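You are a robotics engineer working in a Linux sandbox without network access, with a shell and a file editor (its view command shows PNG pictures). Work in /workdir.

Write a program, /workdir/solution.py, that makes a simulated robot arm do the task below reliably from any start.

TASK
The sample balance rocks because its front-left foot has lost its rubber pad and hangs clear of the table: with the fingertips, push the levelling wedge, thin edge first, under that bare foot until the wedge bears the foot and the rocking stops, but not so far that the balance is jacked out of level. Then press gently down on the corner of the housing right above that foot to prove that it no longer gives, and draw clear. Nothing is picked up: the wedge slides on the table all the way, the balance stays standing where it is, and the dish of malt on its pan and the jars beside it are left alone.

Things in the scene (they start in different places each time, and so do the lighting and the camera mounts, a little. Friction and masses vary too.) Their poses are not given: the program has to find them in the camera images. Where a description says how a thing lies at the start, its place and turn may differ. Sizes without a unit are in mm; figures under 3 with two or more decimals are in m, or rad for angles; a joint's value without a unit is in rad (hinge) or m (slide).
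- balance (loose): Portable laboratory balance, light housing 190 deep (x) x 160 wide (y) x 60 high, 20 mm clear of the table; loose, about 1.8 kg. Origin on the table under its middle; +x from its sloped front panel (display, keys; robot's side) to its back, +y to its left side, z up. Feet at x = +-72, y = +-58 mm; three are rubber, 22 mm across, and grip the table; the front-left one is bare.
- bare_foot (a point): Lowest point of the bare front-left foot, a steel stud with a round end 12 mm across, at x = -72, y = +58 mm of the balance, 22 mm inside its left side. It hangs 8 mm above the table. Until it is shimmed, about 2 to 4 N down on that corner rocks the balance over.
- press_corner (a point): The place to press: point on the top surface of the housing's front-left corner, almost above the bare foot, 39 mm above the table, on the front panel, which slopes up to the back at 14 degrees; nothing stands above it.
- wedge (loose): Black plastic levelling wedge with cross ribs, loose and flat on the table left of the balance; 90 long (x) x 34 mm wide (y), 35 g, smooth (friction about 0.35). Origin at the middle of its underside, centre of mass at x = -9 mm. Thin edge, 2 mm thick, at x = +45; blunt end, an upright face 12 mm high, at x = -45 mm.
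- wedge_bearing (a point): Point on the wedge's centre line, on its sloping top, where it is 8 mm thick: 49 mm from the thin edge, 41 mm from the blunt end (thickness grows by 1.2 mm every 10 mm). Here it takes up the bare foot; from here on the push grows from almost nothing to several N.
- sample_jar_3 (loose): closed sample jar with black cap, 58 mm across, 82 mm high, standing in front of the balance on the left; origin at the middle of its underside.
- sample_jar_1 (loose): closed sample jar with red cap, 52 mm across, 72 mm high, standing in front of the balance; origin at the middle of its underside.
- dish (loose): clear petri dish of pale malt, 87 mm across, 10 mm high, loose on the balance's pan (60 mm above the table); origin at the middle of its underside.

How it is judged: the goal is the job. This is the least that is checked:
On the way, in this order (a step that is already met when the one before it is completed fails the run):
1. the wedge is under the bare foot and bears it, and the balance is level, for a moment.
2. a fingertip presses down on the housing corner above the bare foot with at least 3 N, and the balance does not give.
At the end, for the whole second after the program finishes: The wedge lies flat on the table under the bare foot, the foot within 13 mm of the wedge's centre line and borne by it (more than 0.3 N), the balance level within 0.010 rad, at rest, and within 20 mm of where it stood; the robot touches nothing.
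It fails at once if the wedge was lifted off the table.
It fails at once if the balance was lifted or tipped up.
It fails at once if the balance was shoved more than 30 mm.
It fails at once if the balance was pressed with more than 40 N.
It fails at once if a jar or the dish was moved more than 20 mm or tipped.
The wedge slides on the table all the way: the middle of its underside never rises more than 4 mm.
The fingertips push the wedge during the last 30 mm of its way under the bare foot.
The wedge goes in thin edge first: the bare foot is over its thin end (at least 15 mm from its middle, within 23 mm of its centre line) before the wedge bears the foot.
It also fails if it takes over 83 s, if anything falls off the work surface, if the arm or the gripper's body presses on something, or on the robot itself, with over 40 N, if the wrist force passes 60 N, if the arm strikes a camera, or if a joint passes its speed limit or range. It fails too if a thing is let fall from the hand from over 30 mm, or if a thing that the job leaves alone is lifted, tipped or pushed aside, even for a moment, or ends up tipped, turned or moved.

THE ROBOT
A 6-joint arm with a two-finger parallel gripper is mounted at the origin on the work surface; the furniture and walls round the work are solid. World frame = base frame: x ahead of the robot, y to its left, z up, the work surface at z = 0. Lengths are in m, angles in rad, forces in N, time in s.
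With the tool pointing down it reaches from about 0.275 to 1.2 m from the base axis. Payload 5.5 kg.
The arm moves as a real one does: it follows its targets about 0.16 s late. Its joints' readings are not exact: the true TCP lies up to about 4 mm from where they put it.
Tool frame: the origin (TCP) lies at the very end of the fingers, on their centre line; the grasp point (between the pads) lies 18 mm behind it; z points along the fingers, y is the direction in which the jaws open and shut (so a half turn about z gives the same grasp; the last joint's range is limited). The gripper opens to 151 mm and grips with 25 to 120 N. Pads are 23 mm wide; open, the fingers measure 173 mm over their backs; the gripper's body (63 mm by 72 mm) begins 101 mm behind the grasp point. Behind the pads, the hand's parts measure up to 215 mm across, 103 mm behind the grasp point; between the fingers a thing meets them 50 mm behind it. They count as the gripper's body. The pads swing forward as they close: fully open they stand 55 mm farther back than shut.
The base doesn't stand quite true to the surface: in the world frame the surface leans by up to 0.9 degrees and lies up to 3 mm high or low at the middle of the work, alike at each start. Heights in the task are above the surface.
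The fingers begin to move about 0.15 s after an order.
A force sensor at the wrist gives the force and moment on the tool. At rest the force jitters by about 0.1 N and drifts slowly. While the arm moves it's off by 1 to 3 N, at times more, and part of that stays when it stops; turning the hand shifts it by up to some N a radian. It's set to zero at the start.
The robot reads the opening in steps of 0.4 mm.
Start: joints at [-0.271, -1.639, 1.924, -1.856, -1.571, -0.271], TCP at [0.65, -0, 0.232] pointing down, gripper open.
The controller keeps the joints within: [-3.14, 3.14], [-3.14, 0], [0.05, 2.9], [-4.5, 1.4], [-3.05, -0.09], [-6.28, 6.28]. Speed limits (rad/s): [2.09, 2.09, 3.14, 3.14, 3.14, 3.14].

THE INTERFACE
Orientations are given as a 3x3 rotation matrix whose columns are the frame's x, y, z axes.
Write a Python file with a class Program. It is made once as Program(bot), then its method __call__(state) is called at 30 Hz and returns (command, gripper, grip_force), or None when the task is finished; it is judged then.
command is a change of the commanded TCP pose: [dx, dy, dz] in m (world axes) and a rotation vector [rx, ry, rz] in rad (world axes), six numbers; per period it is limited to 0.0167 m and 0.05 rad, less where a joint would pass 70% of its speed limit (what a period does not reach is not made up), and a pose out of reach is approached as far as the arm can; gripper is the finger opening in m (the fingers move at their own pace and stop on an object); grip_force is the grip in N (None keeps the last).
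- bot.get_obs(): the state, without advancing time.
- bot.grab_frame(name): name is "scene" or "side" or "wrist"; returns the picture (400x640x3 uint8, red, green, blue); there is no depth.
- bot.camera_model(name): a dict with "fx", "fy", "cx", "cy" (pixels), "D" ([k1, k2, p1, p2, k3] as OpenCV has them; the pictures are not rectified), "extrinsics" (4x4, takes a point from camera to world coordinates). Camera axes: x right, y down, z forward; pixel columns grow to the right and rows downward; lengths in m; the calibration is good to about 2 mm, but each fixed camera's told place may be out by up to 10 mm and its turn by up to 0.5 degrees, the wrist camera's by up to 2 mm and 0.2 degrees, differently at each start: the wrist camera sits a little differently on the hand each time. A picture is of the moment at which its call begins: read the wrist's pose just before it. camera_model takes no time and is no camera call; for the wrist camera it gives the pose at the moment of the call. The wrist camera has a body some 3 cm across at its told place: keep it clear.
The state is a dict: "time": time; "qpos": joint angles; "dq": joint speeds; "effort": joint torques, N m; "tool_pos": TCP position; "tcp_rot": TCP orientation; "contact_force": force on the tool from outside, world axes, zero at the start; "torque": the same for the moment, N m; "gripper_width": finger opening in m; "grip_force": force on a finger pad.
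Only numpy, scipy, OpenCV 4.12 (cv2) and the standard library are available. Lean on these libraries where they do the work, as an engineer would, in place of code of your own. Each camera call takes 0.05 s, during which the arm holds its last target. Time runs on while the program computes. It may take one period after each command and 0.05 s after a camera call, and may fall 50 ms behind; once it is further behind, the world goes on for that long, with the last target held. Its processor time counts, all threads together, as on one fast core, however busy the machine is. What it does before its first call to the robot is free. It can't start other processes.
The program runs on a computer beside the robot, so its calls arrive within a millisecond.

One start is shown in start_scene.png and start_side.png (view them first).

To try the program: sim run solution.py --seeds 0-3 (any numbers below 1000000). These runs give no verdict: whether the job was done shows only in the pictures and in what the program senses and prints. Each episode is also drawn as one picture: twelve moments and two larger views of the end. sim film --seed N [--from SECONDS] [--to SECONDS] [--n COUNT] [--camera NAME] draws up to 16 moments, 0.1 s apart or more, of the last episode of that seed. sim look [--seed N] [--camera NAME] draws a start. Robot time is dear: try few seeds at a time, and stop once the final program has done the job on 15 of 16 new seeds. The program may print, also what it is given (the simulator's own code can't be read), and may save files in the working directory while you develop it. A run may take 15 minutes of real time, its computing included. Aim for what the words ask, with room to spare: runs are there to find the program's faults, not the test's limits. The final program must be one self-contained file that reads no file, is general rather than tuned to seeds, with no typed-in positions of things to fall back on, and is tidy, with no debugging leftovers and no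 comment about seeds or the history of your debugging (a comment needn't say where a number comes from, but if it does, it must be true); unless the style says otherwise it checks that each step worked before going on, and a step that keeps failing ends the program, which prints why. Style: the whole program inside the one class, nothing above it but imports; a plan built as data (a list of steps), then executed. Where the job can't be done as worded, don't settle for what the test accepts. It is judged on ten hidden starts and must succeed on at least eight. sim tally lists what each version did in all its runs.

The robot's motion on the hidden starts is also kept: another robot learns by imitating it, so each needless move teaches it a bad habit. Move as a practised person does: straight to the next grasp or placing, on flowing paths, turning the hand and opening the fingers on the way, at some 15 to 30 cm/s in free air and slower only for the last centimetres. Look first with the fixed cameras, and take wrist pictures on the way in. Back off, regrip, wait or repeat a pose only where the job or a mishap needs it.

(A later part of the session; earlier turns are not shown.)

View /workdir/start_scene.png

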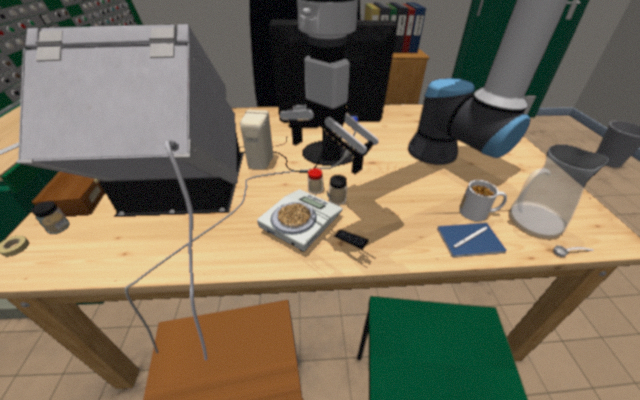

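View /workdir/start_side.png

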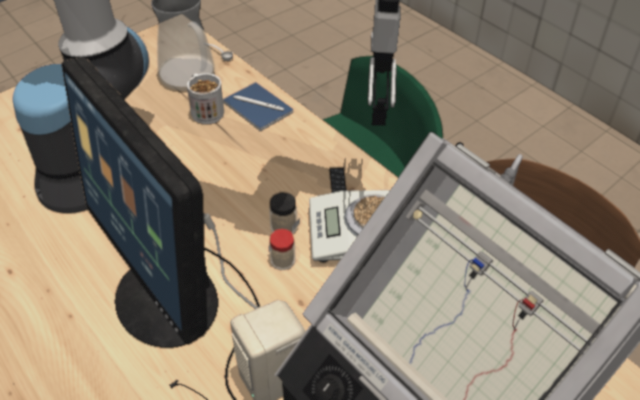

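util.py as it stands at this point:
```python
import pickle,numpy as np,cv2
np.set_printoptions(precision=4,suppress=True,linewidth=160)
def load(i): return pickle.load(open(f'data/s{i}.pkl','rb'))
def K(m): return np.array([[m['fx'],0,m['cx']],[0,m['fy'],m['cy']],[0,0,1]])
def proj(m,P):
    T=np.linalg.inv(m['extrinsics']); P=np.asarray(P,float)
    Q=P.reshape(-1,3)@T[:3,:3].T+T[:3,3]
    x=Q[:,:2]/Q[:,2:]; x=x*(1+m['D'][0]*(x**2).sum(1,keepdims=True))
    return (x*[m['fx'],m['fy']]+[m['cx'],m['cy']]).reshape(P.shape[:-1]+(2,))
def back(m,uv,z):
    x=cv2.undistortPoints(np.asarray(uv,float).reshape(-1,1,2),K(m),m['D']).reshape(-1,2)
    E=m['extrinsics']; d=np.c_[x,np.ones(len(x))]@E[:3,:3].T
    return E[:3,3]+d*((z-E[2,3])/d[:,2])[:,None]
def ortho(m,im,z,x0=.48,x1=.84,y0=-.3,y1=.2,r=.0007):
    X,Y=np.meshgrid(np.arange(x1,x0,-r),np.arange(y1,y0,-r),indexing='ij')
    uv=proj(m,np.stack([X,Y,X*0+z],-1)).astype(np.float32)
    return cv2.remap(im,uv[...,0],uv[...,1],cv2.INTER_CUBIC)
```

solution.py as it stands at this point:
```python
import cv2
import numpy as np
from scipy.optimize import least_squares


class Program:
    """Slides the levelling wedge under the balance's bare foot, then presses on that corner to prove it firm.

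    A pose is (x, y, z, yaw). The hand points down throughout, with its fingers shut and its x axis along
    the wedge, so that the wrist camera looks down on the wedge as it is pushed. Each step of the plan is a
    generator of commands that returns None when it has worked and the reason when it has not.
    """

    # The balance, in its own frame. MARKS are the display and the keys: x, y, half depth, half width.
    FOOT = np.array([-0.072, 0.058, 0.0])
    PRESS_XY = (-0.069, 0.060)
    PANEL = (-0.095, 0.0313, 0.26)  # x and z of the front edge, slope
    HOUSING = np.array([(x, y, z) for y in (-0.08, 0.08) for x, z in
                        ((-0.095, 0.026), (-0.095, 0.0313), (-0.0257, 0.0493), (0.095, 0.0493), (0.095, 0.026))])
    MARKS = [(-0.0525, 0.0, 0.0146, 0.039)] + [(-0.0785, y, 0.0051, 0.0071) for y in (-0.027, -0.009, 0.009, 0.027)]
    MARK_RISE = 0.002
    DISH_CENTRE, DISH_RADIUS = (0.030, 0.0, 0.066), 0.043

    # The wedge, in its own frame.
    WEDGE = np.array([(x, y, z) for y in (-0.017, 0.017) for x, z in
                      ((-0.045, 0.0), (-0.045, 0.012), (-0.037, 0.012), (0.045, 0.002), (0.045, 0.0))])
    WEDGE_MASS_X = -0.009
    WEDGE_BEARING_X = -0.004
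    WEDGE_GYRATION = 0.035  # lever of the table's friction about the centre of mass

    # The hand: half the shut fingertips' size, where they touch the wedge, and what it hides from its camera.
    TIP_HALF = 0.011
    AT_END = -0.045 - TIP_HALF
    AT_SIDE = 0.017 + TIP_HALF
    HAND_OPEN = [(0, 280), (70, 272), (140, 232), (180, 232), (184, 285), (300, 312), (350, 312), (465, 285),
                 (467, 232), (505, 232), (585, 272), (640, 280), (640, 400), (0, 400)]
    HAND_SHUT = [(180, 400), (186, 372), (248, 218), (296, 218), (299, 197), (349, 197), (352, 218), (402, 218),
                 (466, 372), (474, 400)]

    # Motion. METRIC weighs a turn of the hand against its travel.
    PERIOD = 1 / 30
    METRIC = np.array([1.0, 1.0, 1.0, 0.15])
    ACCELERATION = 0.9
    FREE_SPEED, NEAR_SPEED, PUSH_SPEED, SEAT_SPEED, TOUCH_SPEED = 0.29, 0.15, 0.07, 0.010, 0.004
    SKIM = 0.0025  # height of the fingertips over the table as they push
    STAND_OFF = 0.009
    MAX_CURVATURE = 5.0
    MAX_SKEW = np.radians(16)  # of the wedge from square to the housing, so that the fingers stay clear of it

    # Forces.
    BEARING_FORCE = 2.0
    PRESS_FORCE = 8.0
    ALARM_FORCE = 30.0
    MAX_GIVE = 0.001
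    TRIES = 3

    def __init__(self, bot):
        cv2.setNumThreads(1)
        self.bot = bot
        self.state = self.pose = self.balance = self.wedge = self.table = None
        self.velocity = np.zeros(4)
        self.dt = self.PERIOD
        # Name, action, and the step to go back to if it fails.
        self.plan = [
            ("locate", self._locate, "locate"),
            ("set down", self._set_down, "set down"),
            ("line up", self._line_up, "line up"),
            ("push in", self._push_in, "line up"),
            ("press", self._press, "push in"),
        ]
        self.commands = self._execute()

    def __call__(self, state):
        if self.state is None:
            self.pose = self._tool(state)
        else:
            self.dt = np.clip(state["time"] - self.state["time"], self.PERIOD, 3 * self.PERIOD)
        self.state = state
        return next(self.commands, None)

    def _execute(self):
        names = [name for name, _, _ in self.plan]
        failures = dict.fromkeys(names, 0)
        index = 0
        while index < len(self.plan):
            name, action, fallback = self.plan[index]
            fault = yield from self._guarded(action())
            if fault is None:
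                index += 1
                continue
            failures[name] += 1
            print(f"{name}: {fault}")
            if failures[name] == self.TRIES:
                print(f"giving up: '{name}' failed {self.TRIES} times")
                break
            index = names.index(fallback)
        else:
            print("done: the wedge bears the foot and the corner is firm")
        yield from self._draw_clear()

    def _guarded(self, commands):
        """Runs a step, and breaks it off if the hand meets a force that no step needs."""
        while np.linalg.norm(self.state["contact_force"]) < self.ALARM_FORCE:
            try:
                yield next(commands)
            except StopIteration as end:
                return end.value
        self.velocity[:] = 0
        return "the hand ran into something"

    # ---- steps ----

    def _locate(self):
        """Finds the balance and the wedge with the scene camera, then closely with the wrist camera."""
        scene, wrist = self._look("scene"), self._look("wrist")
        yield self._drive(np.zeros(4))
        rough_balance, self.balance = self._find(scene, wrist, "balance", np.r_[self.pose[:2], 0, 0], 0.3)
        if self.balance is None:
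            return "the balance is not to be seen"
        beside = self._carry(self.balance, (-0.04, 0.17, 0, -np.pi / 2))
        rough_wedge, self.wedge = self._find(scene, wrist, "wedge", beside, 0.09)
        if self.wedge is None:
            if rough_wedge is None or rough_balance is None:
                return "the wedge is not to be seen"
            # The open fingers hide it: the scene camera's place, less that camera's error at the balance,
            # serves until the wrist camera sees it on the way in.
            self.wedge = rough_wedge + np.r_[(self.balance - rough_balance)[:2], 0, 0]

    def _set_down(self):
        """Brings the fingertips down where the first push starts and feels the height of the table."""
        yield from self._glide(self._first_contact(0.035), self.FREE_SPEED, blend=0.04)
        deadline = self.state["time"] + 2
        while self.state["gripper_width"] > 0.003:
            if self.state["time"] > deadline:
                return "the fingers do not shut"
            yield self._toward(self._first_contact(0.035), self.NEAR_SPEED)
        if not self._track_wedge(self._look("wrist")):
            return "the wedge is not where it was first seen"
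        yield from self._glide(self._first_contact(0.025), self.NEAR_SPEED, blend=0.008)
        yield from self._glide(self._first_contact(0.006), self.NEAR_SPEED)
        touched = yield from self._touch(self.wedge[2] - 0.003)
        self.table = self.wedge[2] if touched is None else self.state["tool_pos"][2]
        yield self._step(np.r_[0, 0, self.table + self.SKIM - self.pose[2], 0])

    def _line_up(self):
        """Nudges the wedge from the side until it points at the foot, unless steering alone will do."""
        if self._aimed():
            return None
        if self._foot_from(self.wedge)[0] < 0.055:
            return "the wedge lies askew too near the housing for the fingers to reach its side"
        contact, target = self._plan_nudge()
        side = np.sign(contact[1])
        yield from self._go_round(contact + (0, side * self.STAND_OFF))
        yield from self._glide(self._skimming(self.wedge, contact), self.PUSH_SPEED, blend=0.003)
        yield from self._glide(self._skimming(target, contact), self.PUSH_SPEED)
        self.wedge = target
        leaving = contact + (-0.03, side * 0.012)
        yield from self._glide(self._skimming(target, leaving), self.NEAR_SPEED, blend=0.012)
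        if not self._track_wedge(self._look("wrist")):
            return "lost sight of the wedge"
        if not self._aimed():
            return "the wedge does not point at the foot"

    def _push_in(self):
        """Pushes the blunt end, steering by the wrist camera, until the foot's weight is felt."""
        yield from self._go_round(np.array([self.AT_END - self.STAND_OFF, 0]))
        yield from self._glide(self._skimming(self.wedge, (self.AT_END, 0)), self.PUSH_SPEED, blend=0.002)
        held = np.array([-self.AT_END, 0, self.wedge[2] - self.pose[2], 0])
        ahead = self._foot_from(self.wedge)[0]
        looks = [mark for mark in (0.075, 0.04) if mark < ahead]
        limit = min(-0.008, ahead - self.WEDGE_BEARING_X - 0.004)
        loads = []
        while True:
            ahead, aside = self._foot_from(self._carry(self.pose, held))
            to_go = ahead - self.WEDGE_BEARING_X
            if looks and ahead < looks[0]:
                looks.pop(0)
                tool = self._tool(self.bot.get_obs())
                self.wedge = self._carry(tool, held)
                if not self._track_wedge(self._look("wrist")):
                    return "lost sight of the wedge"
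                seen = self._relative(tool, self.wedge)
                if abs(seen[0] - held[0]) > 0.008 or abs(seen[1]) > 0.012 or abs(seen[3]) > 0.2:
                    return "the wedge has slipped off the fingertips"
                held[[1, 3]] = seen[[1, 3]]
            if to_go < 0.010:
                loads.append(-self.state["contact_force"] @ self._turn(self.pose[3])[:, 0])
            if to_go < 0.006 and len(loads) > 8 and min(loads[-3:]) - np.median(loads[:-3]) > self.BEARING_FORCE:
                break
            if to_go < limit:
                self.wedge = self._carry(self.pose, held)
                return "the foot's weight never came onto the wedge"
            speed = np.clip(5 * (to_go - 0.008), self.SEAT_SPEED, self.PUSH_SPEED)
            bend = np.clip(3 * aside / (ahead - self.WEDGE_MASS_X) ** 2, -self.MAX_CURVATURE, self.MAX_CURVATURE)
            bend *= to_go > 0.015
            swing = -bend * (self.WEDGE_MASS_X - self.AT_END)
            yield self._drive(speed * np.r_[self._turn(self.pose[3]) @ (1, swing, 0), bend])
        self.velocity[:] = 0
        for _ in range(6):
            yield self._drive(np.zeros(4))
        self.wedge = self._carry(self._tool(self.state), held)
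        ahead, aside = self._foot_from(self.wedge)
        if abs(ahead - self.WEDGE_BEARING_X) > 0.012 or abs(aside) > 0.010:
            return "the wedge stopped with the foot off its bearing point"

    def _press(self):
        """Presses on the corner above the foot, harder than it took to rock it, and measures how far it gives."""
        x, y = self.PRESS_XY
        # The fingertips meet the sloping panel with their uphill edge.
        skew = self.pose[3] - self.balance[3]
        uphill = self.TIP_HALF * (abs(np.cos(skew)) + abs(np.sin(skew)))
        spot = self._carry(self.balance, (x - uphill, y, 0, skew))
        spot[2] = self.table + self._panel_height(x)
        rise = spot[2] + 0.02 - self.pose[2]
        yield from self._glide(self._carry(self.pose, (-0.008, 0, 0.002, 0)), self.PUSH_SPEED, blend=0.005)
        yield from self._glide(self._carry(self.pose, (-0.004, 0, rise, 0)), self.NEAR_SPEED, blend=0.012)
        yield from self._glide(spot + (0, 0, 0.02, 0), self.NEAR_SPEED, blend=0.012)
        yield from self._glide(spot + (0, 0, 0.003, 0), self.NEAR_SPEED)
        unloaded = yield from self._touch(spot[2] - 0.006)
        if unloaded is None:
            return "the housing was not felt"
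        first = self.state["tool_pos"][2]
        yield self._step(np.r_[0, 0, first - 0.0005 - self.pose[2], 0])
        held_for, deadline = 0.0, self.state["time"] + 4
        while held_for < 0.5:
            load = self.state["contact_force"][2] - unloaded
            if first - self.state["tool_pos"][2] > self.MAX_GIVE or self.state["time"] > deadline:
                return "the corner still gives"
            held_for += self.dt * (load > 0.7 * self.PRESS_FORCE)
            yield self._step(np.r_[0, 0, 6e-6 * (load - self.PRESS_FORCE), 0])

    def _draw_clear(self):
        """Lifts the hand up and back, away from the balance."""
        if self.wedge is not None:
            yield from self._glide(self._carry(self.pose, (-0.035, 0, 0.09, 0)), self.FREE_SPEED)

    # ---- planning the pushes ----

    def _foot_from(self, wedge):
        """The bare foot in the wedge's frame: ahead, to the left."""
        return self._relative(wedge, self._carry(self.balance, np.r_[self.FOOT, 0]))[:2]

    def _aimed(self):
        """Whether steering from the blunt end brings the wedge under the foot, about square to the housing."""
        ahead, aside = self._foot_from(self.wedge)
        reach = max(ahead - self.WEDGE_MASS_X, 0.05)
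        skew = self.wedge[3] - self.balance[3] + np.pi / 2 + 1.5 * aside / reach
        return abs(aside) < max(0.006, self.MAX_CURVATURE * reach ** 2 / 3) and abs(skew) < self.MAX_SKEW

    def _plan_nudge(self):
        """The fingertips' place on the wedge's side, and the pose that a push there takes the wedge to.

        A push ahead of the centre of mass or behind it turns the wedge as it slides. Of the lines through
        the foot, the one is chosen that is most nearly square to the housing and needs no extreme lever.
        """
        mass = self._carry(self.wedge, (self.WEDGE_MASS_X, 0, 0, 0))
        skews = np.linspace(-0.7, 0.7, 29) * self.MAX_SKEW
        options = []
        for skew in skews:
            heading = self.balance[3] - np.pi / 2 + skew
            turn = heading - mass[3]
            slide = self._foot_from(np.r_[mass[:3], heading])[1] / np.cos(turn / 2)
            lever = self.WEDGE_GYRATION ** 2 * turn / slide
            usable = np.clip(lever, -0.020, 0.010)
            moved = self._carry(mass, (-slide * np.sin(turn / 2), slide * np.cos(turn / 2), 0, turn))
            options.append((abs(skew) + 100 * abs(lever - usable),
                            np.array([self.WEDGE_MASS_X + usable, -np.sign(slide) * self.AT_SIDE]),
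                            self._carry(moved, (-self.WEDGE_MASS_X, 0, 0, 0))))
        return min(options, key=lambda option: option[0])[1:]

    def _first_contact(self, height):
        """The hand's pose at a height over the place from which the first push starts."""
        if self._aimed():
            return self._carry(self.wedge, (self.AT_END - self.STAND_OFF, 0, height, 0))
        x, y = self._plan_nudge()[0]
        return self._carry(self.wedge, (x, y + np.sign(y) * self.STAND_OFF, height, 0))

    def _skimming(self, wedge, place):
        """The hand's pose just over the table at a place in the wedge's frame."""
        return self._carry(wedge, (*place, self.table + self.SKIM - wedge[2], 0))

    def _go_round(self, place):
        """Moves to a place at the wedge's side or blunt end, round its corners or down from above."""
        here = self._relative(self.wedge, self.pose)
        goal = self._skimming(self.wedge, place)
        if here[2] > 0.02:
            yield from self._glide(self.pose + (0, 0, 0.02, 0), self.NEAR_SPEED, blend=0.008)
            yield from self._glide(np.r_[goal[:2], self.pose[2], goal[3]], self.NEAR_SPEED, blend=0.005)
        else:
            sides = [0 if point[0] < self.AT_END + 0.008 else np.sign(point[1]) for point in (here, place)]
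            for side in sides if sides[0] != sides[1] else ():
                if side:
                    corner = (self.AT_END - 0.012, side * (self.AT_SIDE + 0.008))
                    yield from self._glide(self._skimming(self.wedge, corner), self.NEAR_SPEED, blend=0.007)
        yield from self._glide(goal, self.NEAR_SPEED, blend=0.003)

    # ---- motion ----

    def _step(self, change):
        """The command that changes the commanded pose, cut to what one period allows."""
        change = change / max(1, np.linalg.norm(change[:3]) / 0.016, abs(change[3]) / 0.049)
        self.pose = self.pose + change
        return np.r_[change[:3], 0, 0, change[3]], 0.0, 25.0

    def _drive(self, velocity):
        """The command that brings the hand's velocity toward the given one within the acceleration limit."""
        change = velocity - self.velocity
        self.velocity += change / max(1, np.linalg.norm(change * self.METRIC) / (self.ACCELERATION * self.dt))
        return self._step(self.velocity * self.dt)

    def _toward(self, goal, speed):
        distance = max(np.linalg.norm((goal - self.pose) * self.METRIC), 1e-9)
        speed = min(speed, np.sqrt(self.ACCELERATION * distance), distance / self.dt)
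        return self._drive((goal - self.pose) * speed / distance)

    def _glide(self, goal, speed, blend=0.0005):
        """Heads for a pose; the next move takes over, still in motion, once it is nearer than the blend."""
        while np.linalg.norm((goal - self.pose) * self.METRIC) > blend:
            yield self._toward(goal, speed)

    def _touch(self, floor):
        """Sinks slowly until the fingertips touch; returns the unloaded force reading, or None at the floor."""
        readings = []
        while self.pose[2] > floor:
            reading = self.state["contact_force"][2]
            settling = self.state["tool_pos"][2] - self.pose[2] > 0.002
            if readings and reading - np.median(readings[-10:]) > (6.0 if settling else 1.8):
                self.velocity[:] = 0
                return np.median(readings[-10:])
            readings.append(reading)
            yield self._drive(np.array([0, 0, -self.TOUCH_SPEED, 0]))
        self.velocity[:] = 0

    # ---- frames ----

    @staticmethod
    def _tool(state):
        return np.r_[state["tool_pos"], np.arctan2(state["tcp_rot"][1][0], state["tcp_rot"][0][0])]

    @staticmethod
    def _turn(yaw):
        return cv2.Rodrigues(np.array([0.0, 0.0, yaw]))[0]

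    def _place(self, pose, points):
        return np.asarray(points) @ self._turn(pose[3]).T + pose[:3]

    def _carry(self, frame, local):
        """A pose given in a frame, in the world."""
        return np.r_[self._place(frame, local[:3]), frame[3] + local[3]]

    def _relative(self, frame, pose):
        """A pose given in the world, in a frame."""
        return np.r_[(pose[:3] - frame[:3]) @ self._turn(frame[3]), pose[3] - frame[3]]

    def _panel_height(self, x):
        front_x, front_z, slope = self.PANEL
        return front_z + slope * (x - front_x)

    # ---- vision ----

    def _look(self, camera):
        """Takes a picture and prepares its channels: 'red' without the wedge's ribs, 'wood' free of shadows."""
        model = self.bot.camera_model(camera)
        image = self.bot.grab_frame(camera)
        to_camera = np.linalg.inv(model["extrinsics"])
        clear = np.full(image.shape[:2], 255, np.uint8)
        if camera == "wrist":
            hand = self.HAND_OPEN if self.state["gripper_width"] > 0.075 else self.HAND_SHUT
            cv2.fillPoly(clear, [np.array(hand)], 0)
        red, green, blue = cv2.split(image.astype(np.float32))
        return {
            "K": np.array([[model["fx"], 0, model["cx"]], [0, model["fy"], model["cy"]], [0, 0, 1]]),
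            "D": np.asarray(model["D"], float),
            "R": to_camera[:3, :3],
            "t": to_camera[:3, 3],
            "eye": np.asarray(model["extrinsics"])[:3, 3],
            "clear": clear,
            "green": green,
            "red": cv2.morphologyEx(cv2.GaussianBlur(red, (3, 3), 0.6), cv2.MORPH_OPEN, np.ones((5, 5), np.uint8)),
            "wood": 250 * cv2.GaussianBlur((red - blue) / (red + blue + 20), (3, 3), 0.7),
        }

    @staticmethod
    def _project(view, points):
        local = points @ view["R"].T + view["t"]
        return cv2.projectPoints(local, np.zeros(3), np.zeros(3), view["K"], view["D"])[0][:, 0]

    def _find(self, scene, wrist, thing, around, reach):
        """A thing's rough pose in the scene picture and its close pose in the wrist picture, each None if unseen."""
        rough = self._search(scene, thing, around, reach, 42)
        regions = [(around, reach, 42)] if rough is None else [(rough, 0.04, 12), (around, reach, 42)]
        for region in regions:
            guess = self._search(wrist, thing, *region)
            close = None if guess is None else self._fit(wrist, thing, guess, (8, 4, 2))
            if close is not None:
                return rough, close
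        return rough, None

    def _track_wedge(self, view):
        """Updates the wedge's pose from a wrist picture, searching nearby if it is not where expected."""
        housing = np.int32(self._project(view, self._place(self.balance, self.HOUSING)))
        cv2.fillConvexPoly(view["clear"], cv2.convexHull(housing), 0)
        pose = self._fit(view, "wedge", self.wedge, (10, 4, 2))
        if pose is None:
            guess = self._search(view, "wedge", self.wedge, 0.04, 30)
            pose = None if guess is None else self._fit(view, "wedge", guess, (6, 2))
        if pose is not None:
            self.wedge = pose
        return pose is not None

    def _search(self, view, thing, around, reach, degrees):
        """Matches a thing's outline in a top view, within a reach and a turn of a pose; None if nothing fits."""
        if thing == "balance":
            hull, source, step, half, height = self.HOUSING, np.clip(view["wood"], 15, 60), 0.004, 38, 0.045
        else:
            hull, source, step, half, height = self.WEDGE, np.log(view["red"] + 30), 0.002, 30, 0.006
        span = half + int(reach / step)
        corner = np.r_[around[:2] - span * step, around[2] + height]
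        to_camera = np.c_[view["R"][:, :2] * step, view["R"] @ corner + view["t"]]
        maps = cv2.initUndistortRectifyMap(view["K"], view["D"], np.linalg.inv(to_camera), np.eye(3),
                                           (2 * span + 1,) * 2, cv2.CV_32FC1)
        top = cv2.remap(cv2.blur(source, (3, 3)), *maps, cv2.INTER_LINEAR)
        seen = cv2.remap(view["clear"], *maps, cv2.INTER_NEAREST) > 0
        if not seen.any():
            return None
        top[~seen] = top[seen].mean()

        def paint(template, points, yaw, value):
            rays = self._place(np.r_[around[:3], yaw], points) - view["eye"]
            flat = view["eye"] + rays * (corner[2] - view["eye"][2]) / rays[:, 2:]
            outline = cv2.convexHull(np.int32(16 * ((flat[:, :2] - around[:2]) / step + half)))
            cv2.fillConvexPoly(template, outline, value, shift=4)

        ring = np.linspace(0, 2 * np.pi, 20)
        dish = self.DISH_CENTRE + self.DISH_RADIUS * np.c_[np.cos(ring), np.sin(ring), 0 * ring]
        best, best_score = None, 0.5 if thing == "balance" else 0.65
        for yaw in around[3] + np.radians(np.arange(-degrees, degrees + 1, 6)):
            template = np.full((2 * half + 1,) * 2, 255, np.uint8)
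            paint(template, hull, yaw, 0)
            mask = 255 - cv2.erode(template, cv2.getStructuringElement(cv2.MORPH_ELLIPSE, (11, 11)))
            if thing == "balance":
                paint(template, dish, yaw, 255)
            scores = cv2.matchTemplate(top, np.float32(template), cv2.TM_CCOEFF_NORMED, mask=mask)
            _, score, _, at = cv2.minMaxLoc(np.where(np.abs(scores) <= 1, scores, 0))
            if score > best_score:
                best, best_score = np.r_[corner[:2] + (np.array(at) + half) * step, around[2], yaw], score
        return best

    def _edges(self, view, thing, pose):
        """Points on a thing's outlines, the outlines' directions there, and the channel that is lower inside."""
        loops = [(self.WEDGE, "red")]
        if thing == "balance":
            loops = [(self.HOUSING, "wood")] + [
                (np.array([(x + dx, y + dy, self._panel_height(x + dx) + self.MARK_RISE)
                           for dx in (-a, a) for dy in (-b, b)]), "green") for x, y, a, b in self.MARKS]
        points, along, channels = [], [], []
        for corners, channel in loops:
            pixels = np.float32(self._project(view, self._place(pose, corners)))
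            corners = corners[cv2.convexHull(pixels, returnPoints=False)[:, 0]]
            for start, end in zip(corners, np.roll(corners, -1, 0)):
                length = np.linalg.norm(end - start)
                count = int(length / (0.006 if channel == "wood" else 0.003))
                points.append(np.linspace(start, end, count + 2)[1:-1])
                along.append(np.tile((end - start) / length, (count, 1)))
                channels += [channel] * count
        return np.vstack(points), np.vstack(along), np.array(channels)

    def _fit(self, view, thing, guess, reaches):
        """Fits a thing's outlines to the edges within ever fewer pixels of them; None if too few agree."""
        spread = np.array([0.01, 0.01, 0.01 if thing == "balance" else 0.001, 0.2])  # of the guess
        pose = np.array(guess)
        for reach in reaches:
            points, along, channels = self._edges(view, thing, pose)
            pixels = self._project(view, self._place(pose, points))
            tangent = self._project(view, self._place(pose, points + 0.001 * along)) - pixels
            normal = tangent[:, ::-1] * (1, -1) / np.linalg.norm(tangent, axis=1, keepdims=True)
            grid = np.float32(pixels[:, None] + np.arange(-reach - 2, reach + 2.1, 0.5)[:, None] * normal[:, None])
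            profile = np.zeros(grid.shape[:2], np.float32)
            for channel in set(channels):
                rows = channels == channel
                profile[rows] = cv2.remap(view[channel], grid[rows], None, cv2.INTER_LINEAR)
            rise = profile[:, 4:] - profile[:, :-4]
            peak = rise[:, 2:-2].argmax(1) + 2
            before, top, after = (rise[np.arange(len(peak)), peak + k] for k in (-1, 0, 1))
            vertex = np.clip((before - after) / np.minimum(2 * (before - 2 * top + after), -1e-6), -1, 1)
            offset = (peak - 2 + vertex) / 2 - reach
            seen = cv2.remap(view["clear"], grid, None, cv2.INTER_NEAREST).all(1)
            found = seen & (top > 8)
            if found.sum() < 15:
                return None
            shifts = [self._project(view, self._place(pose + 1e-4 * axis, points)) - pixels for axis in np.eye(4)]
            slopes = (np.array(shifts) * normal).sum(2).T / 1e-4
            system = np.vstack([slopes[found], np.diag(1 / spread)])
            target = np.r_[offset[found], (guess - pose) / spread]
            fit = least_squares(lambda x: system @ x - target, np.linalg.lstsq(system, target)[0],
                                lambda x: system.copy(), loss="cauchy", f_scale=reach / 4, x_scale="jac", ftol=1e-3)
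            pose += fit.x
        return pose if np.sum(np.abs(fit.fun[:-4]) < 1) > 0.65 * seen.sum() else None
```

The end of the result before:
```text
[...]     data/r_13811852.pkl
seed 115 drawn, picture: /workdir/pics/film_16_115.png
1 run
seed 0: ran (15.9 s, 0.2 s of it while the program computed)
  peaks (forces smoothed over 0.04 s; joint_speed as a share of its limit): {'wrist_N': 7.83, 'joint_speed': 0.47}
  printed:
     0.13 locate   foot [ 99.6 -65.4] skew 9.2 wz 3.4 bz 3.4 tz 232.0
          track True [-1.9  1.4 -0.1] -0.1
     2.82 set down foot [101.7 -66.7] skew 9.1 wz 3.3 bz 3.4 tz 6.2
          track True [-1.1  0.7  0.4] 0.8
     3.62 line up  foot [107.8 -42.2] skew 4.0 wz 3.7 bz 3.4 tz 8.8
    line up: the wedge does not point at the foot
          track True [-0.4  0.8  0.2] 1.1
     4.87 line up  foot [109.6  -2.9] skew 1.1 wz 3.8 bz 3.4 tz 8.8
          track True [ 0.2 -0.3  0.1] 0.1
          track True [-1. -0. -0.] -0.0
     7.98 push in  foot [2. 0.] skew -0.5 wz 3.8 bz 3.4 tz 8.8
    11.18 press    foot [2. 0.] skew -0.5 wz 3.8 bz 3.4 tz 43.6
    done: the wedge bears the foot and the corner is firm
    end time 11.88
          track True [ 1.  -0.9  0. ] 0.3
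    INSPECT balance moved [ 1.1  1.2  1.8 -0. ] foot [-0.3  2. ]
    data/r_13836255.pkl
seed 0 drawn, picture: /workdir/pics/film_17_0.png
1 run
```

```bash
cd /workdir; cat > pr.py <<'E'
from util import *
import glob,sys
for f in sorted(glob.glob('data/r_*.pkl')):
    log,pics,fits,bal=pickle.load(open(f,'rb'))
    L=[l for l in log if l['tag']=='press' ]; F=np.array([l['contact_force'][2] for l in L]);Z=np.array([l['tool_pos'][2] for l in L])*1e3
    e=np.argmin(Z[25:])+25; k=np.where(Z[:e]>Z[e]+1.3)[0][-1]; F=F-np.median(F[k-6:k]); 
    print(f); print(' '.join('%.2f:%.1f'%(Z[i]-Z[e],F[i]) for i in range(k,min(e,k+22))),'| end',F[e].round(1))
E
python3 pr.py
```

```text
data/r_13507529.pkl
1.43:0.1 1.29:0.0 1.16:0.1 1.03:0.3 0.89:0.1 0.76:-0.0 0.63:-0.3 0.49:-0.1 0.36:0.2 0.25:1.7 0.17:3.2 0.10:4.7 0.06:5.3 0.09:4.9 0.12:4.2 0.14:3.7 0.15:3.4 0.16:3.3 0.16:3.3 0.16:3.4 0.15:3.4 0.15:3.4 | end 7.1
data/r_13622817.pkl
1.31:0.1 1.18:0.0 1.04:0.3 0.91:0.1 0.78:0.2 0.65:-0.1 0.51:0.4 0.41:1.3 0.31:2.5 0.22:3.9 0.15:4.9 0.12:5.3 0.10:5.6 0.09:5.9 0.08:6.2 0.07:6.5 0.06:6.6 0.05:6.8 0.04:7.0 0.03:7.1 0.03:7.3 0.02:7.3 | end 7.7
data/r_13624399.pkl
1.35:0.0 1.21:0.3 1.07:0.1 0.93:0.3 0.80:-0.0 0.67:0.1 0.53:0.3 0.40:0.5 0.27:2.0 0.20:3.6 0.12:5.2 0.07:6.5 0.05:7.0 0.04:7.1 0.02:7.5 0.02:7.8 0.02:7.9 0.01:7.9 0.01:8.1 0.00:8.2 0.01:8.2 0.00:8.3 | end 8.2
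data/r_13624403.pkl
1.36:0.3 1.21:0.2 1.08:0.1 0.95:-0.1 0.81:0.1 0.68:0.0 0.54:-0.1 0.41:0.2 0.29:1.4 0.21:3.1 0.14:4.9 0.08:6.4 0.05:7.0 0.04:7.3 0.03:7.5 0.02:7.8 0.02:8.1 0.01:8.0 0.01:8.1 0.01:8.3 0.00:8.3 0.00:8.2 | end 8.3
data/r_13625635.pkl
1.31:-0.1 1.17:-0.3 1.04:-0.3 0.91:-0.4 0.77:-0.1 0.64:-0.1 0.51:0.1 0.38:0.1 0.27:1.4 0.19:3.1 0.12:4.8 0.07:6.3 0.05:6.7 0.04:7.0 0.03:7.0 0.02:7.3 0.02:7.6 0.02:7.6 0.01:7.6 0.01:7.6 0.01:7.6 0.01:7.8 | end 7.8
data/r_13811852.pkl
1.44:0.3 1.30:0.1 1.16:0.3 1.02:0.1 0.89:-0.2 0.75:-0.2 0.62:0.2 0.49:0.9 0.38:1.6 0.29:2.7 0.20:4.3 0.13:5.4 0.10:6.1 0.08:6.6 0.07:6.6 0.06:6.8 0.04:7.0 0.04:7.2 0.03:7.5 0.02:7.7 0.02:7.7 0.01:7.8 | end 8.1
data/r_13836255.pkl
1.39:0.1 1.25:-0.0 1.12:-0.0 0.98:0.1 0.85:0.2 0.74:1.4 0.66:3.0 0.57:3.6 0.47:3.8 0.40:3.9 0.35:4.0 0.33:4.1 0.31:4.3 0.28:4.6 0.26:4.5 0.24:4.8 0.22:4.9 0.20:5.1 0.18:5.2 0.17:5.4 0.15:5.6 0.14:5.7 | end 6.9
```

```bash
cd /workdir; python3 - <<'E'
s=open('/workdir/solution.py').read()
def rep(a,b):
    global s
    assert s.count(a)==1,a
    s=s.replace(a,b)
rep("MAX_GIVE = 0.001\n","MAX_GIVE = 0.0005  # under the press; the rubber feet alone yield some 0.3 mm\n")
rep("    # Forces.\n","    # Checks.\n")
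rep("0.010, 0.004\n","0.010, 0.005\n")
rep("self._first_contact(0.006)","self._first_contact(0.0075)")
rep("abs(seen[0] - held[0]) > 0.008","abs(seen[0] - held[0]) > 0.015")
rep("# lever of the table's friction about","# rough lever of the table's friction about")
rep('''        if abs(ahead - self.WEDGE_BEARING_X) > 0.012 or abs(aside) > 0.010:
            return "the wedge stopped with the foot off its bearing point"
''','''        past = self.WEDGE_BEARING_X - ahead
        print(f"foot {1000 * past:.1f} mm past the bearing point, {1000 * abs(aside):.1f} mm off the centre line")
        if abs(past) > 0.012 or abs(aside) > 0.010:
            return "the wedge stopped with the foot off its bearing point"
''')
rep('''            if first - self.state["tool_pos"][2] > self.MAX_GIVE or self.state["time"] > deadline:
''','''            give = first - self.state["tool_pos"][2]
            if give > self.MAX_GIVE or self.state["time"] > deadline:
''')
rep('''(load - self.PRESS_FORCE), 0])
''','''(load - self.PRESS_FORCE), 0])
        print(f"the corner gave {1000 * give:.2f} mm under {load:.1f} N")
''')
rep('''        held = np.array([-self.AT_END, 0, self.wedge[2] - self.pose[2], 0])
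''','''        held = np.array([-self.AT_END, 0, self.wedge[2] - self.pose[2], 0])  # the wedge in the hand's frame
''')
rep('''            speed = np.clip(5 *''','''            # The hand turns about a point abreast of the wedge's centre of mass, so the wedge stays square on it.
            speed = np.clip(5 *''')
rep('''            bend *= to_go > 0.015
''','''            bend = bend if to_go > 0.015 else 0.0
''')
rep('''        self.velocity[:] = 0
        for _ in range(6):
''','''        self.velocity[:] = 0
        for _ in range(6):  # the arm follows late and seats the wedge as it catches up
''')
open('/workdir/solution.py','w').write(s)
E
cat solution.py devtail.txt - > inj.py <<'E'
Dev=Program
class Program(Dev):
    n=0
    def _push_in(s):
        s.n+=1; s.BEARING_FORCE=-5 if s.n==1 else 2.0
        return (yield from super()._push_in())
E
sim run inj.py --seeds 0; sed -n 55,235p solution.py; awk 'length>120' solution.py
```

```text
seed 0: ran (19.42 s, 0.2 s of it while the program computed)
  peaks (forces smoothed over 0.04 s; joint_speed as a share of its limit): {'wrist_N': 8.92, 'joint_speed': 0.47}
  printed:
     0.13 locate   foot [ 99.6 -65.4] skew 9.2 wz 3.4 bz 3.4 tz 232.0
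          track True [-1.9  1.4 -0.1] -0.1
     2.95 set down foot [101.7 -66.7] skew 9.1 wz 3.3 bz 3.4 tz 6.2
          track True [-1.3  0.7  0.2] 1.0
     4.15 line up  foot [108.3  -2.6] skew 1.0 wz 3.5 bz 3.4 tz 8.7
          track True [ 0.2 -0.2  0.3] 0.1
          track True [ 1.6 -0.   0.2] -0.1
    foot -6.1 mm past the bearing point, 0.0 mm off the centre line
     7.27 push in  foot [2.1 0. ] skew -0.6 wz 3.5 bz 3.4 tz 8.7
     9.80 press    foot [2.1 0. ] skew -0.6 wz 3.5 bz 3.4 tz 43.7
    press: the corner still gives
    foot 1.5 mm past the bearing point, 0.1 mm off the centre line
    12.17 push in  foot [-5.5  0.1] skew -0.6 wz 3.5 bz 3.4 tz 8.7
    the corner gave 0.21 mm under 7.7 N
    14.70 press    foot [-5.5  0.1] skew -0.6 wz 3.5 bz 3.4 tz 44.1
    done: the wedge bears the foot and the corner is firm
    end time 15.4
          track True [ 0.9 -1.2 -0. ] -0.1
    INSPECT balance moved [1.1 0.6 1.8 4.2] foot [-6.7  2.1]
    data/r_13913052.pkl
seed 0 drawn, picture: /workdir/pics/film_18_0.png
1 run
    TRIES = 3

    def __init__(self, bot):
        cv2.setNumThreads(1)
        self.bot = bot
        self.state = self.pose = self.balance = self.wedge = self.table = None
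        self.velocity = np.zeros(4)
        self.dt = self.PERIOD
        # Name, action, and the step to go back to if it fails.
        self.plan = [
            ("locate", self._locate, "locate"),
            ("set down", self._set_down, "set down"),
            ("line up", self._line_up, "line up"),
            ("push in", self._push_in, "line up"),
            ("press", self._press, "push in"),
        ]
        self.commands = self._execute()

    def __call__(self, state):
        if self.state is None:
            self.pose = self._tool(state)
        else:
            self.dt = np.clip(state["time"] - self.state["time"], self.PERIOD, 3 * self.PERIOD)
        self.state = state
        return next(self.commands, None)

    def _execute(self):
        names = [name for name, _, _ in self.plan]
        failures = dict.fromkeys(names, 0)
        index = 0
        while index < len(self.plan):
            name, action, fallback = self.plan[index]
            fault = yield from self._guarded(action())
            if fault is None:
                index += 1
                continue
            failures[name] += 1
            print(f"{name}: {fault}")
            if failures[name] == self.TRIES:
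                print(f"giving up: '{name}' failed {self.TRIES} times")
                break
            index = names.index(fallback)
        else:
            print("done: the wedge bears the foot and the corner is firm")
        yield from self._draw_clear()

    def _guarded(self, commands):
        """Runs a step, and breaks it off if the hand meets a force that no step needs."""
        while np.linalg.norm(self.state["contact_force"]) < self.ALARM_FORCE:
            try:
                yield next(commands)
            except StopIteration as end:
                return end.value
        self.velocity[:] = 0
        return "the hand ran into something"

    # ---- steps ----

    def _locate(self):
        """Finds the balance and the wedge with the scene camera, then closely with the wrist camera."""
        scene, wrist = self._look("scene"), self._look("wrist")
        yield self._drive(np.zeros(4))
        rough_balance, self.balance = self._find(scene, wrist, "balance", np.r_[self.pose[:2], 0, 0], 0.3)
        if self.balance is None:
            return "the balance is not to be seen"
        beside = self._carry(self.balance, (-0.04, 0.17, 0, -np.pi / 2))
        rough_wedge, self.wedge = self._find(scene, wrist, "wedge", beside, 0.09)
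        if self.wedge is None:
            if rough_wedge is None or rough_balance is None:
                return "the wedge is not to be seen"
            # The open fingers hide it: the scene camera's place, less that camera's error at the balance,
            # serves until the wrist camera sees it on the way in.
            self.wedge = rough_wedge + np.r_[(self.balance - rough_balance)[:2], 0, 0]

    def _set_down(self):
        """Brings the fingertips down where the first push starts and feels the height of the table."""
        yield from self._glide(self._first_contact(0.035), self.FREE_SPEED, blend=0.04)
        deadline = self.state["time"] + 2
        while self.state["gripper_width"] > 0.003:
            if self.state["time"] > deadline:
                return "the fingers do not shut"
            yield self._toward(self._first_contact(0.035), self.NEAR_SPEED)
        if not self._track_wedge(self._look("wrist")):
            return "the wedge is not where it was first seen"
        yield from self._glide(self._first_contact(0.025), self.NEAR_SPEED, blend=0.008)
        yield from self._glide(self._first_contact(0.0075), self.NEAR_SPEED)
        touched = yield from self._touch(self.wedge[2] - 0.003)
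        self.table = self.wedge[2] if touched is None else self.state["tool_pos"][2]
        yield self._step(np.r_[0, 0, self.table + self.SKIM - self.pose[2], 0])

    def _line_up(self):
        """Nudges the wedge from the side until it points at the foot, unless steering alone will do."""
        if self._aimed():
            return None
        if self._foot_from(self.wedge)[0] < 0.055:
            return "the wedge lies askew too near the housing for the fingers to reach its side"
        contact, target = self._plan_nudge()
        side = np.sign(contact[1])
        yield from self._go_round(contact + (0, side * self.STAND_OFF))
        yield from self._glide(self._skimming(self.wedge, contact), self.PUSH_SPEED, blend=0.003)
        yield from self._glide(self._skimming(target, contact), self.PUSH_SPEED)
        self.wedge = target
        leaving = contact + (-0.03, side * 0.012)
        yield from self._glide(self._skimming(target, leaving), self.NEAR_SPEED, blend=0.012)
        if not self._track_wedge(self._look("wrist")):
            return "lost sight of the wedge"
        if not self._aimed():
            return "the wedge does not point at the foot"

    def _push_in(self):
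        """Pushes the blunt end, steering by the wrist camera, until the foot's weight is felt."""
        yield from self._go_round(np.array([self.AT_END - self.STAND_OFF, 0]))
        yield from self._glide(self._skimming(self.wedge, (self.AT_END, 0)), self.PUSH_SPEED, blend=0.002)
        held = np.array([-self.AT_END, 0, self.wedge[2] - self.pose[2], 0])  # the wedge in the hand's frame
        ahead = self._foot_from(self.wedge)[0]
        looks = [mark for mark in (0.075, 0.04) if mark < ahead]
        limit = min(-0.008, ahead - self.WEDGE_BEARING_X - 0.004)
        loads = []
        while True:
            ahead, aside = self._foot_from(self._carry(self.pose, held))
            to_go = ahead - self.WEDGE_BEARING_X
            if looks and ahead < looks[0]:
                looks.pop(0)
                tool = self._tool(self.bot.get_obs())
                self.wedge = self._carry(tool, held)
                if not self._track_wedge(self._look("wrist")):
                    return "lost sight of the wedge"
                seen = self._relative(tool, self.wedge)
                if abs(seen[0] - held[0]) > 0.015 or abs(seen[1]) > 0.012 or abs(seen[3]) > 0.2:
                    return "the wedge has slipped off the fingertips"
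                held[[1, 3]] = seen[[1, 3]]
            if to_go < 0.010:
                loads.append(-self.state["contact_force"] @ self._turn(self.pose[3])[:, 0])
            if to_go < 0.006 and len(loads) > 8 and min(loads[-3:]) - np.median(loads[:-3]) > self.BEARING_FORCE:
                break
            if to_go < limit:
                self.wedge = self._carry(self.pose, held)
                return "the foot's weight never came onto the wedge"
            # The hand turns about a point abreast of the wedge's centre of mass, so the wedge stays square on it.
            speed = np.clip(5 * (to_go - 0.008), self.SEAT_SPEED, self.PUSH_SPEED)
            bend = np.clip(3 * aside / (ahead - self.WEDGE_MASS_X) ** 2, -self.MAX_CURVATURE, self.MAX_CURVATURE)
            bend = bend if to_go > 0.015 else 0.0
            swing = -bend * (self.WEDGE_MASS_X - self.AT_END)
            yield self._drive(speed * np.r_[self._turn(self.pose[3]) @ (1, swing, 0), bend])
        self.velocity[:] = 0
        for _ in range(6):  # the arm follows late and seats the wedge as it catches up
            yield self._drive(np.zeros(4))
        self.wedge = self._carry(self._tool(self.state), held)
        ahead, aside = self._foot_from(self.wedge)
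        past = self.WEDGE_BEARING_X - ahead
        print(f"foot {1000 * past:.1f} mm past the bearing point, {1000 * abs(aside):.1f} mm off the centre line")
        if abs(past) > 0.012 or abs(aside) > 0.010:
            return "the wedge stopped with the foot off its bearing point"

    def _press(self):
        """Presses on the corner above the foot, harder than it took to rock it, and measures how far it gives."""
        x, y = self.PRESS_XY
        # The fingertips meet the sloping panel with their uphill edge.
        skew = self.pose[3] - self.balance[3]
        uphill = self.TIP_HALF * (abs(np.cos(skew)) + abs(np.sin(skew)))
        spot = self._carry(self.balance, (x - uphill, y, 0, skew))
        spot[2] = self.table + self._panel_height(x)
        rise = spot[2] + 0.02 - self.pose[2]
        yield from self._glide(self._carry(self.pose, (-0.008, 0, 0.002, 0)), self.PUSH_SPEED, blend=0.005)
        yield from self._glide(self._carry(self.pose, (-0.004, 0, rise, 0)), self.NEAR_SPEED, blend=0.012)
        yield from self._glide(spot + (0, 0, 0.02, 0), self.NEAR_SPEED, blend=0.012)
        yield from self._glide(spot + (0, 0, 0.003, 0), self.NEAR_SPEED)
        unloaded = yield from self._touch(spot[2] - 0.006)
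        if unloaded is None:
            return "the housing was not felt"
        first = self.state["tool_pos"][2]
        yield self._step(np.r_[0, 0, first - 0.0005 - self.pose[2], 0])
        held_for, deadline = 0.0, self.state["time"] + 4
        while held_for < 0.5:
            load = self.state["contact_force"][2] - unloaded
            give = first - self.state["tool_pos"][2]
            if give > self.MAX_GIVE or self.state["time"] > deadline:
                return "the corner still gives"
            held_for += self.dt * (load > 0.7 * self.PRESS_FORCE)
            yield self._step(np.r_[0, 0, 6e-6 * (load - self.PRESS_FORCE), 0])
        print(f"the corner gave {1000 * give:.2f} mm under {load:.1f} N")
```

```bash
cd /workdir; python3 - <<'E'
s=open('/workdir/solution.py').read()
def rep(a,b):
    global s
    assert s.count(a)==1,a
    s=s.replace(a,b)
rep('''            settling = self.state["tool_pos"][2] - self.pose[2] > 0.002
            if readings and reading - np.median(readings[-10:]) > (6.0 if settling else 1.8):
                self.velocity[:] = 0
                return np.median(readings[-10:])
''','''            # The reading is less true while the arm is still catching up with its target.
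            threshold = np.interp(self.state["tool_pos"][2] - self.pose[2], (0.001, 0.0025), (1.8, 6.0))
            if readings and reading - np.median(readings[-8:]) > threshold:
                self.velocity[:] = 0
                return np.median(readings[-8:])
''')
rep('''            ("press", self._press, "push in"),
''','''            ("press", self._press, "push in"),
            ("draw clear", self._draw_clear, "draw clear"),
''')
rep('''                break
            index = names.index(fallback)
        else:
            print("done: the wedge bears the foot and the corner is firm")
        yield from self._draw_clear()
''','''                yield from self._draw_clear()
                return
            index = names.index(fallback)
        print("done: the wedge bears the foot and the corner is firm")
''')
open('/workdir/solution.py','w').write(s)
E
sim run solution.py --seeds 1000-1003
```

```text
seed 1000: ran (11.97 s, 0.14 s of it while the program computed)
  peaks (forces smoothed over 0.04 s; joint_speed as a share of its limit): {'wrist_N': 8.26, 'joint_speed': 0.44}
  printed:
    foot 0.9 mm past the bearing point, 0.0 mm off the centre line
    the corner gave 0.20 mm under 7.8 N
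    done: the wedge bears the foot and the corner is firm
seed 1001: ran (10.27 s, 0.16 s of it while the program computed)
  peaks (forces smoothed over 0.04 s; joint_speed as a share of its limit): {'wrist_N': 8.48, 'joint_speed': 0.44}
  printed:
    foot -0.0 mm past the bearing point, 0.1 mm off the centre line
    the corner gave 0.24 mm under 7.6 N
    done: the wedge bears the foot and the corner is firm
seed 1002: ran (10.57 s, 0.15 s of it while the program computed)
  peaks (forces smoothed over 0.04 s; joint_speed as a share of its limit): {'wrist_N': 11.49, 'joint_speed': 0.48}
  printed:
    foot 0.7 mm past the bearing point, 0.0 mm off the centre line
    the corner gave 0.36 mm under 7.4 N
    done: the wedge bears the foot and the corner is firm
seed 1003: ran (12.35 s, 0.15 s of it while the program computed)
  peaks (forces smoothed over 0.04 s; joint_speed as a share of its limit): {'wrist_N': 9.37, 'joint_speed': 0.37}
  printed:
    foot 1.4 mm past the bearing point, 0.1 mm off the centre line
    the corner gave 0.21 mm under 8.3 N
    done: the wedge bears the foot and the corner is firm
seed 1000 drawn, picture: /workdir/pics/film_22_1000.png
seed 1001 drawn, picture: /workdir/pics/film_22_1001.png
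seed 1002 drawn, picture: /workdir/pics/film_22_1002.png
seed 1003 drawn, picture: /workdir/pics/film_22_1003.png
4 run
```

View /workdir/pics/film_22_1003.png

```bash
cd /workdir; sim film --seed 1000 --from 1 --to 10.5 --n 16 --camera wrist
```

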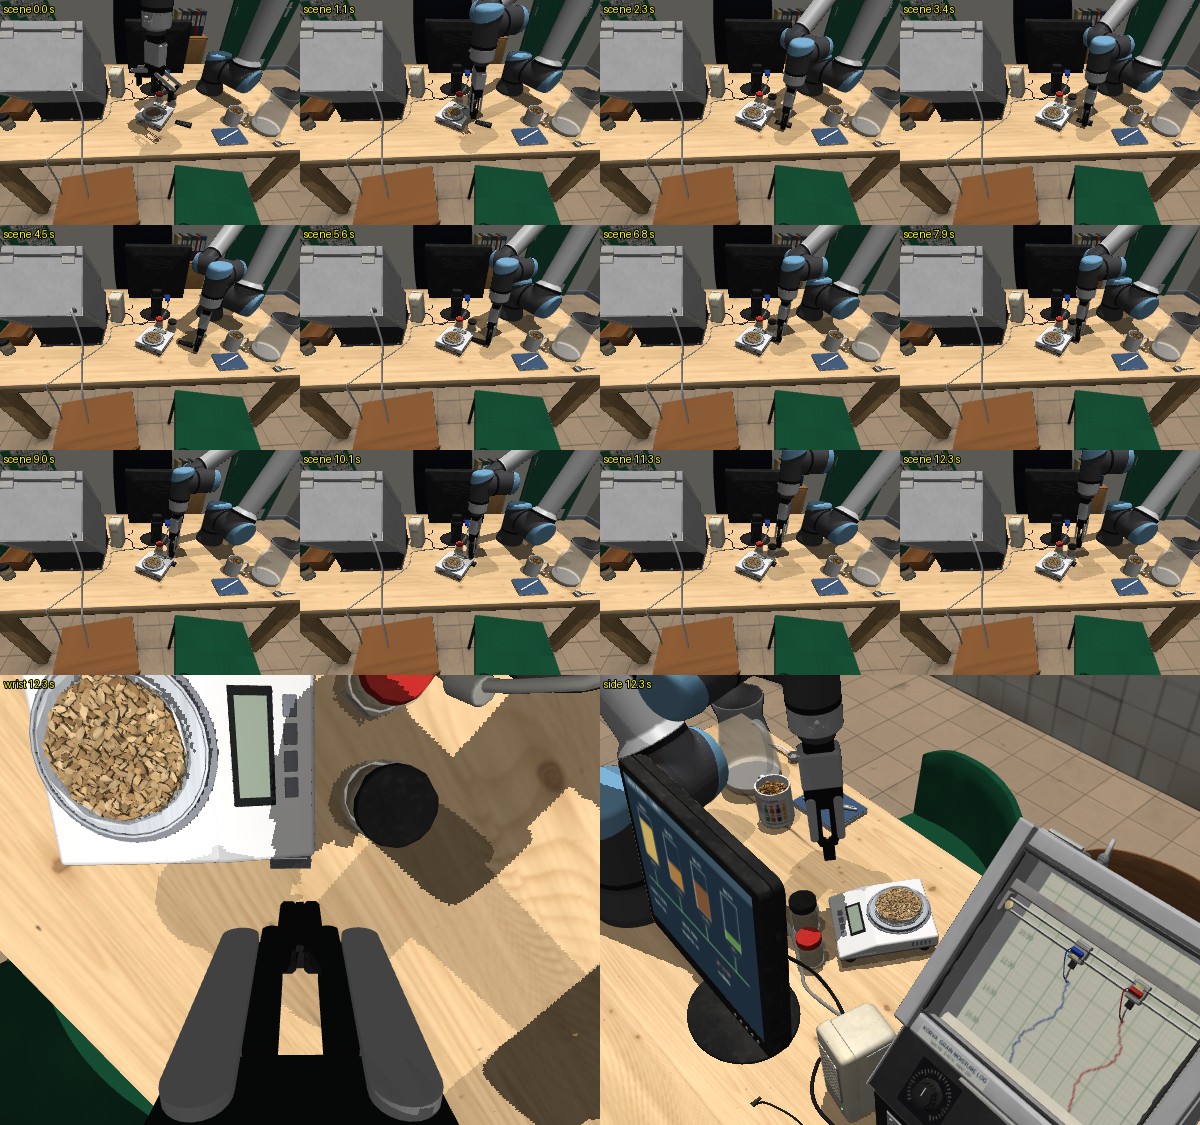

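```text
picture: /workdir/pics/part_0_1000.png
```

View /workdir/pics/part_0_1000.png

```bash
cd /workdir; sim run solution.py --seeds 1004-1009 | grep -v drawn
```

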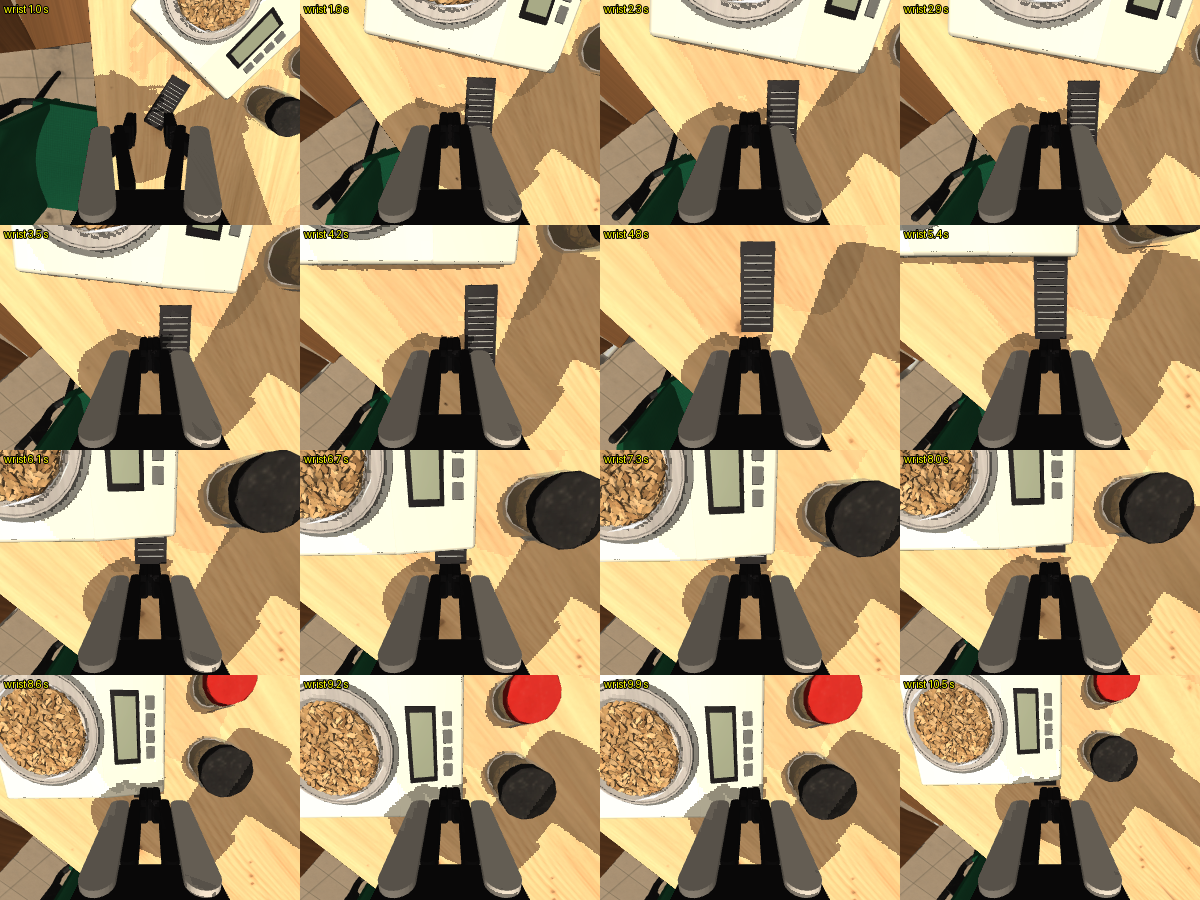

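```text
seed 1004: ran (12.92 s, 0.18 s of it while the program computed)
  peaks (forces smoothed over 0.04 s; joint_speed as a share of its limit): {'wrist_N': 9.0, 'joint_speed': 0.39}
  printed:
    foot 1.4 mm past the bearing point, 0.0 mm off the centre line
    the corner gave 0.19 mm under 8.2 N
    done: the wedge bears the foot and the corner is firm
seed 1005: ran (12.2 s, 0.17 s of it while the program computed)
  peaks (forces smoothed over 0.04 s; joint_speed as a share of its limit): {'wrist_N': 8.63, 'joint_speed': 0.47}
  printed:
    foot 1.4 mm past the bearing point, 0.0 mm off the centre line
    the corner gave 0.18 mm under 7.8 N
    done: the wedge bears the foot and the corner is firm
seed 1006: ran (11.98 s, 0.18 s of it while the program computed)
  peaks (forces smoothed over 0.04 s; joint_speed as a share of its limit): {'wrist_N': 8.67, 'joint_speed': 0.46}
  printed:
    foot 2.6 mm past the bearing point, 0.0 mm off the centre line
    the corner gave 0.22 mm under 8.1 N
    done: the wedge bears the foot and the corner is firm
seed 1007: ran (12.39 s, 0.16 s of it while the program computed)
  peaks (forces smoothed over 0.04 s; joint_speed as a share of its limit): {'wrist_N': 8.45, 'joint_speed': 0.48}
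  printed:
    foot 2.2 mm past the bearing point, 0.0 mm off the centre line
    the corner gave 0.17 mm under 7.9 N
    done: the wedge bears the foot and the corner is firm
seed 1008: ran (12.92 s, 0.16 s of it while the program computed)
  peaks (forces smoothed over 0.04 s; joint_speed as a share of its limit): {'wrist_N': 8.66, 'joint_speed': 0.49}
  printed:
    foot 2.6 mm past the bearing point, 0.0 mm off the centre line
    the corner gave 0.23 mm under 7.8 N
    done: the wedge bears the foot and the corner is firm
seed 1009: ran (12.38 s, 0.15 s of it while the program computed)
  peaks (forces smoothed over 0.04 s; joint_speed as a share of its limit): {'wrist_N': 9.5, 'joint_speed': 0.47}
  printed:
    foot 2.3 mm past the bearing point, 0.0 mm off the centre line
    the corner gave 0.25 mm under 7.6 N
    done: the wedge bears the foot and the corner is firm
6 run
```

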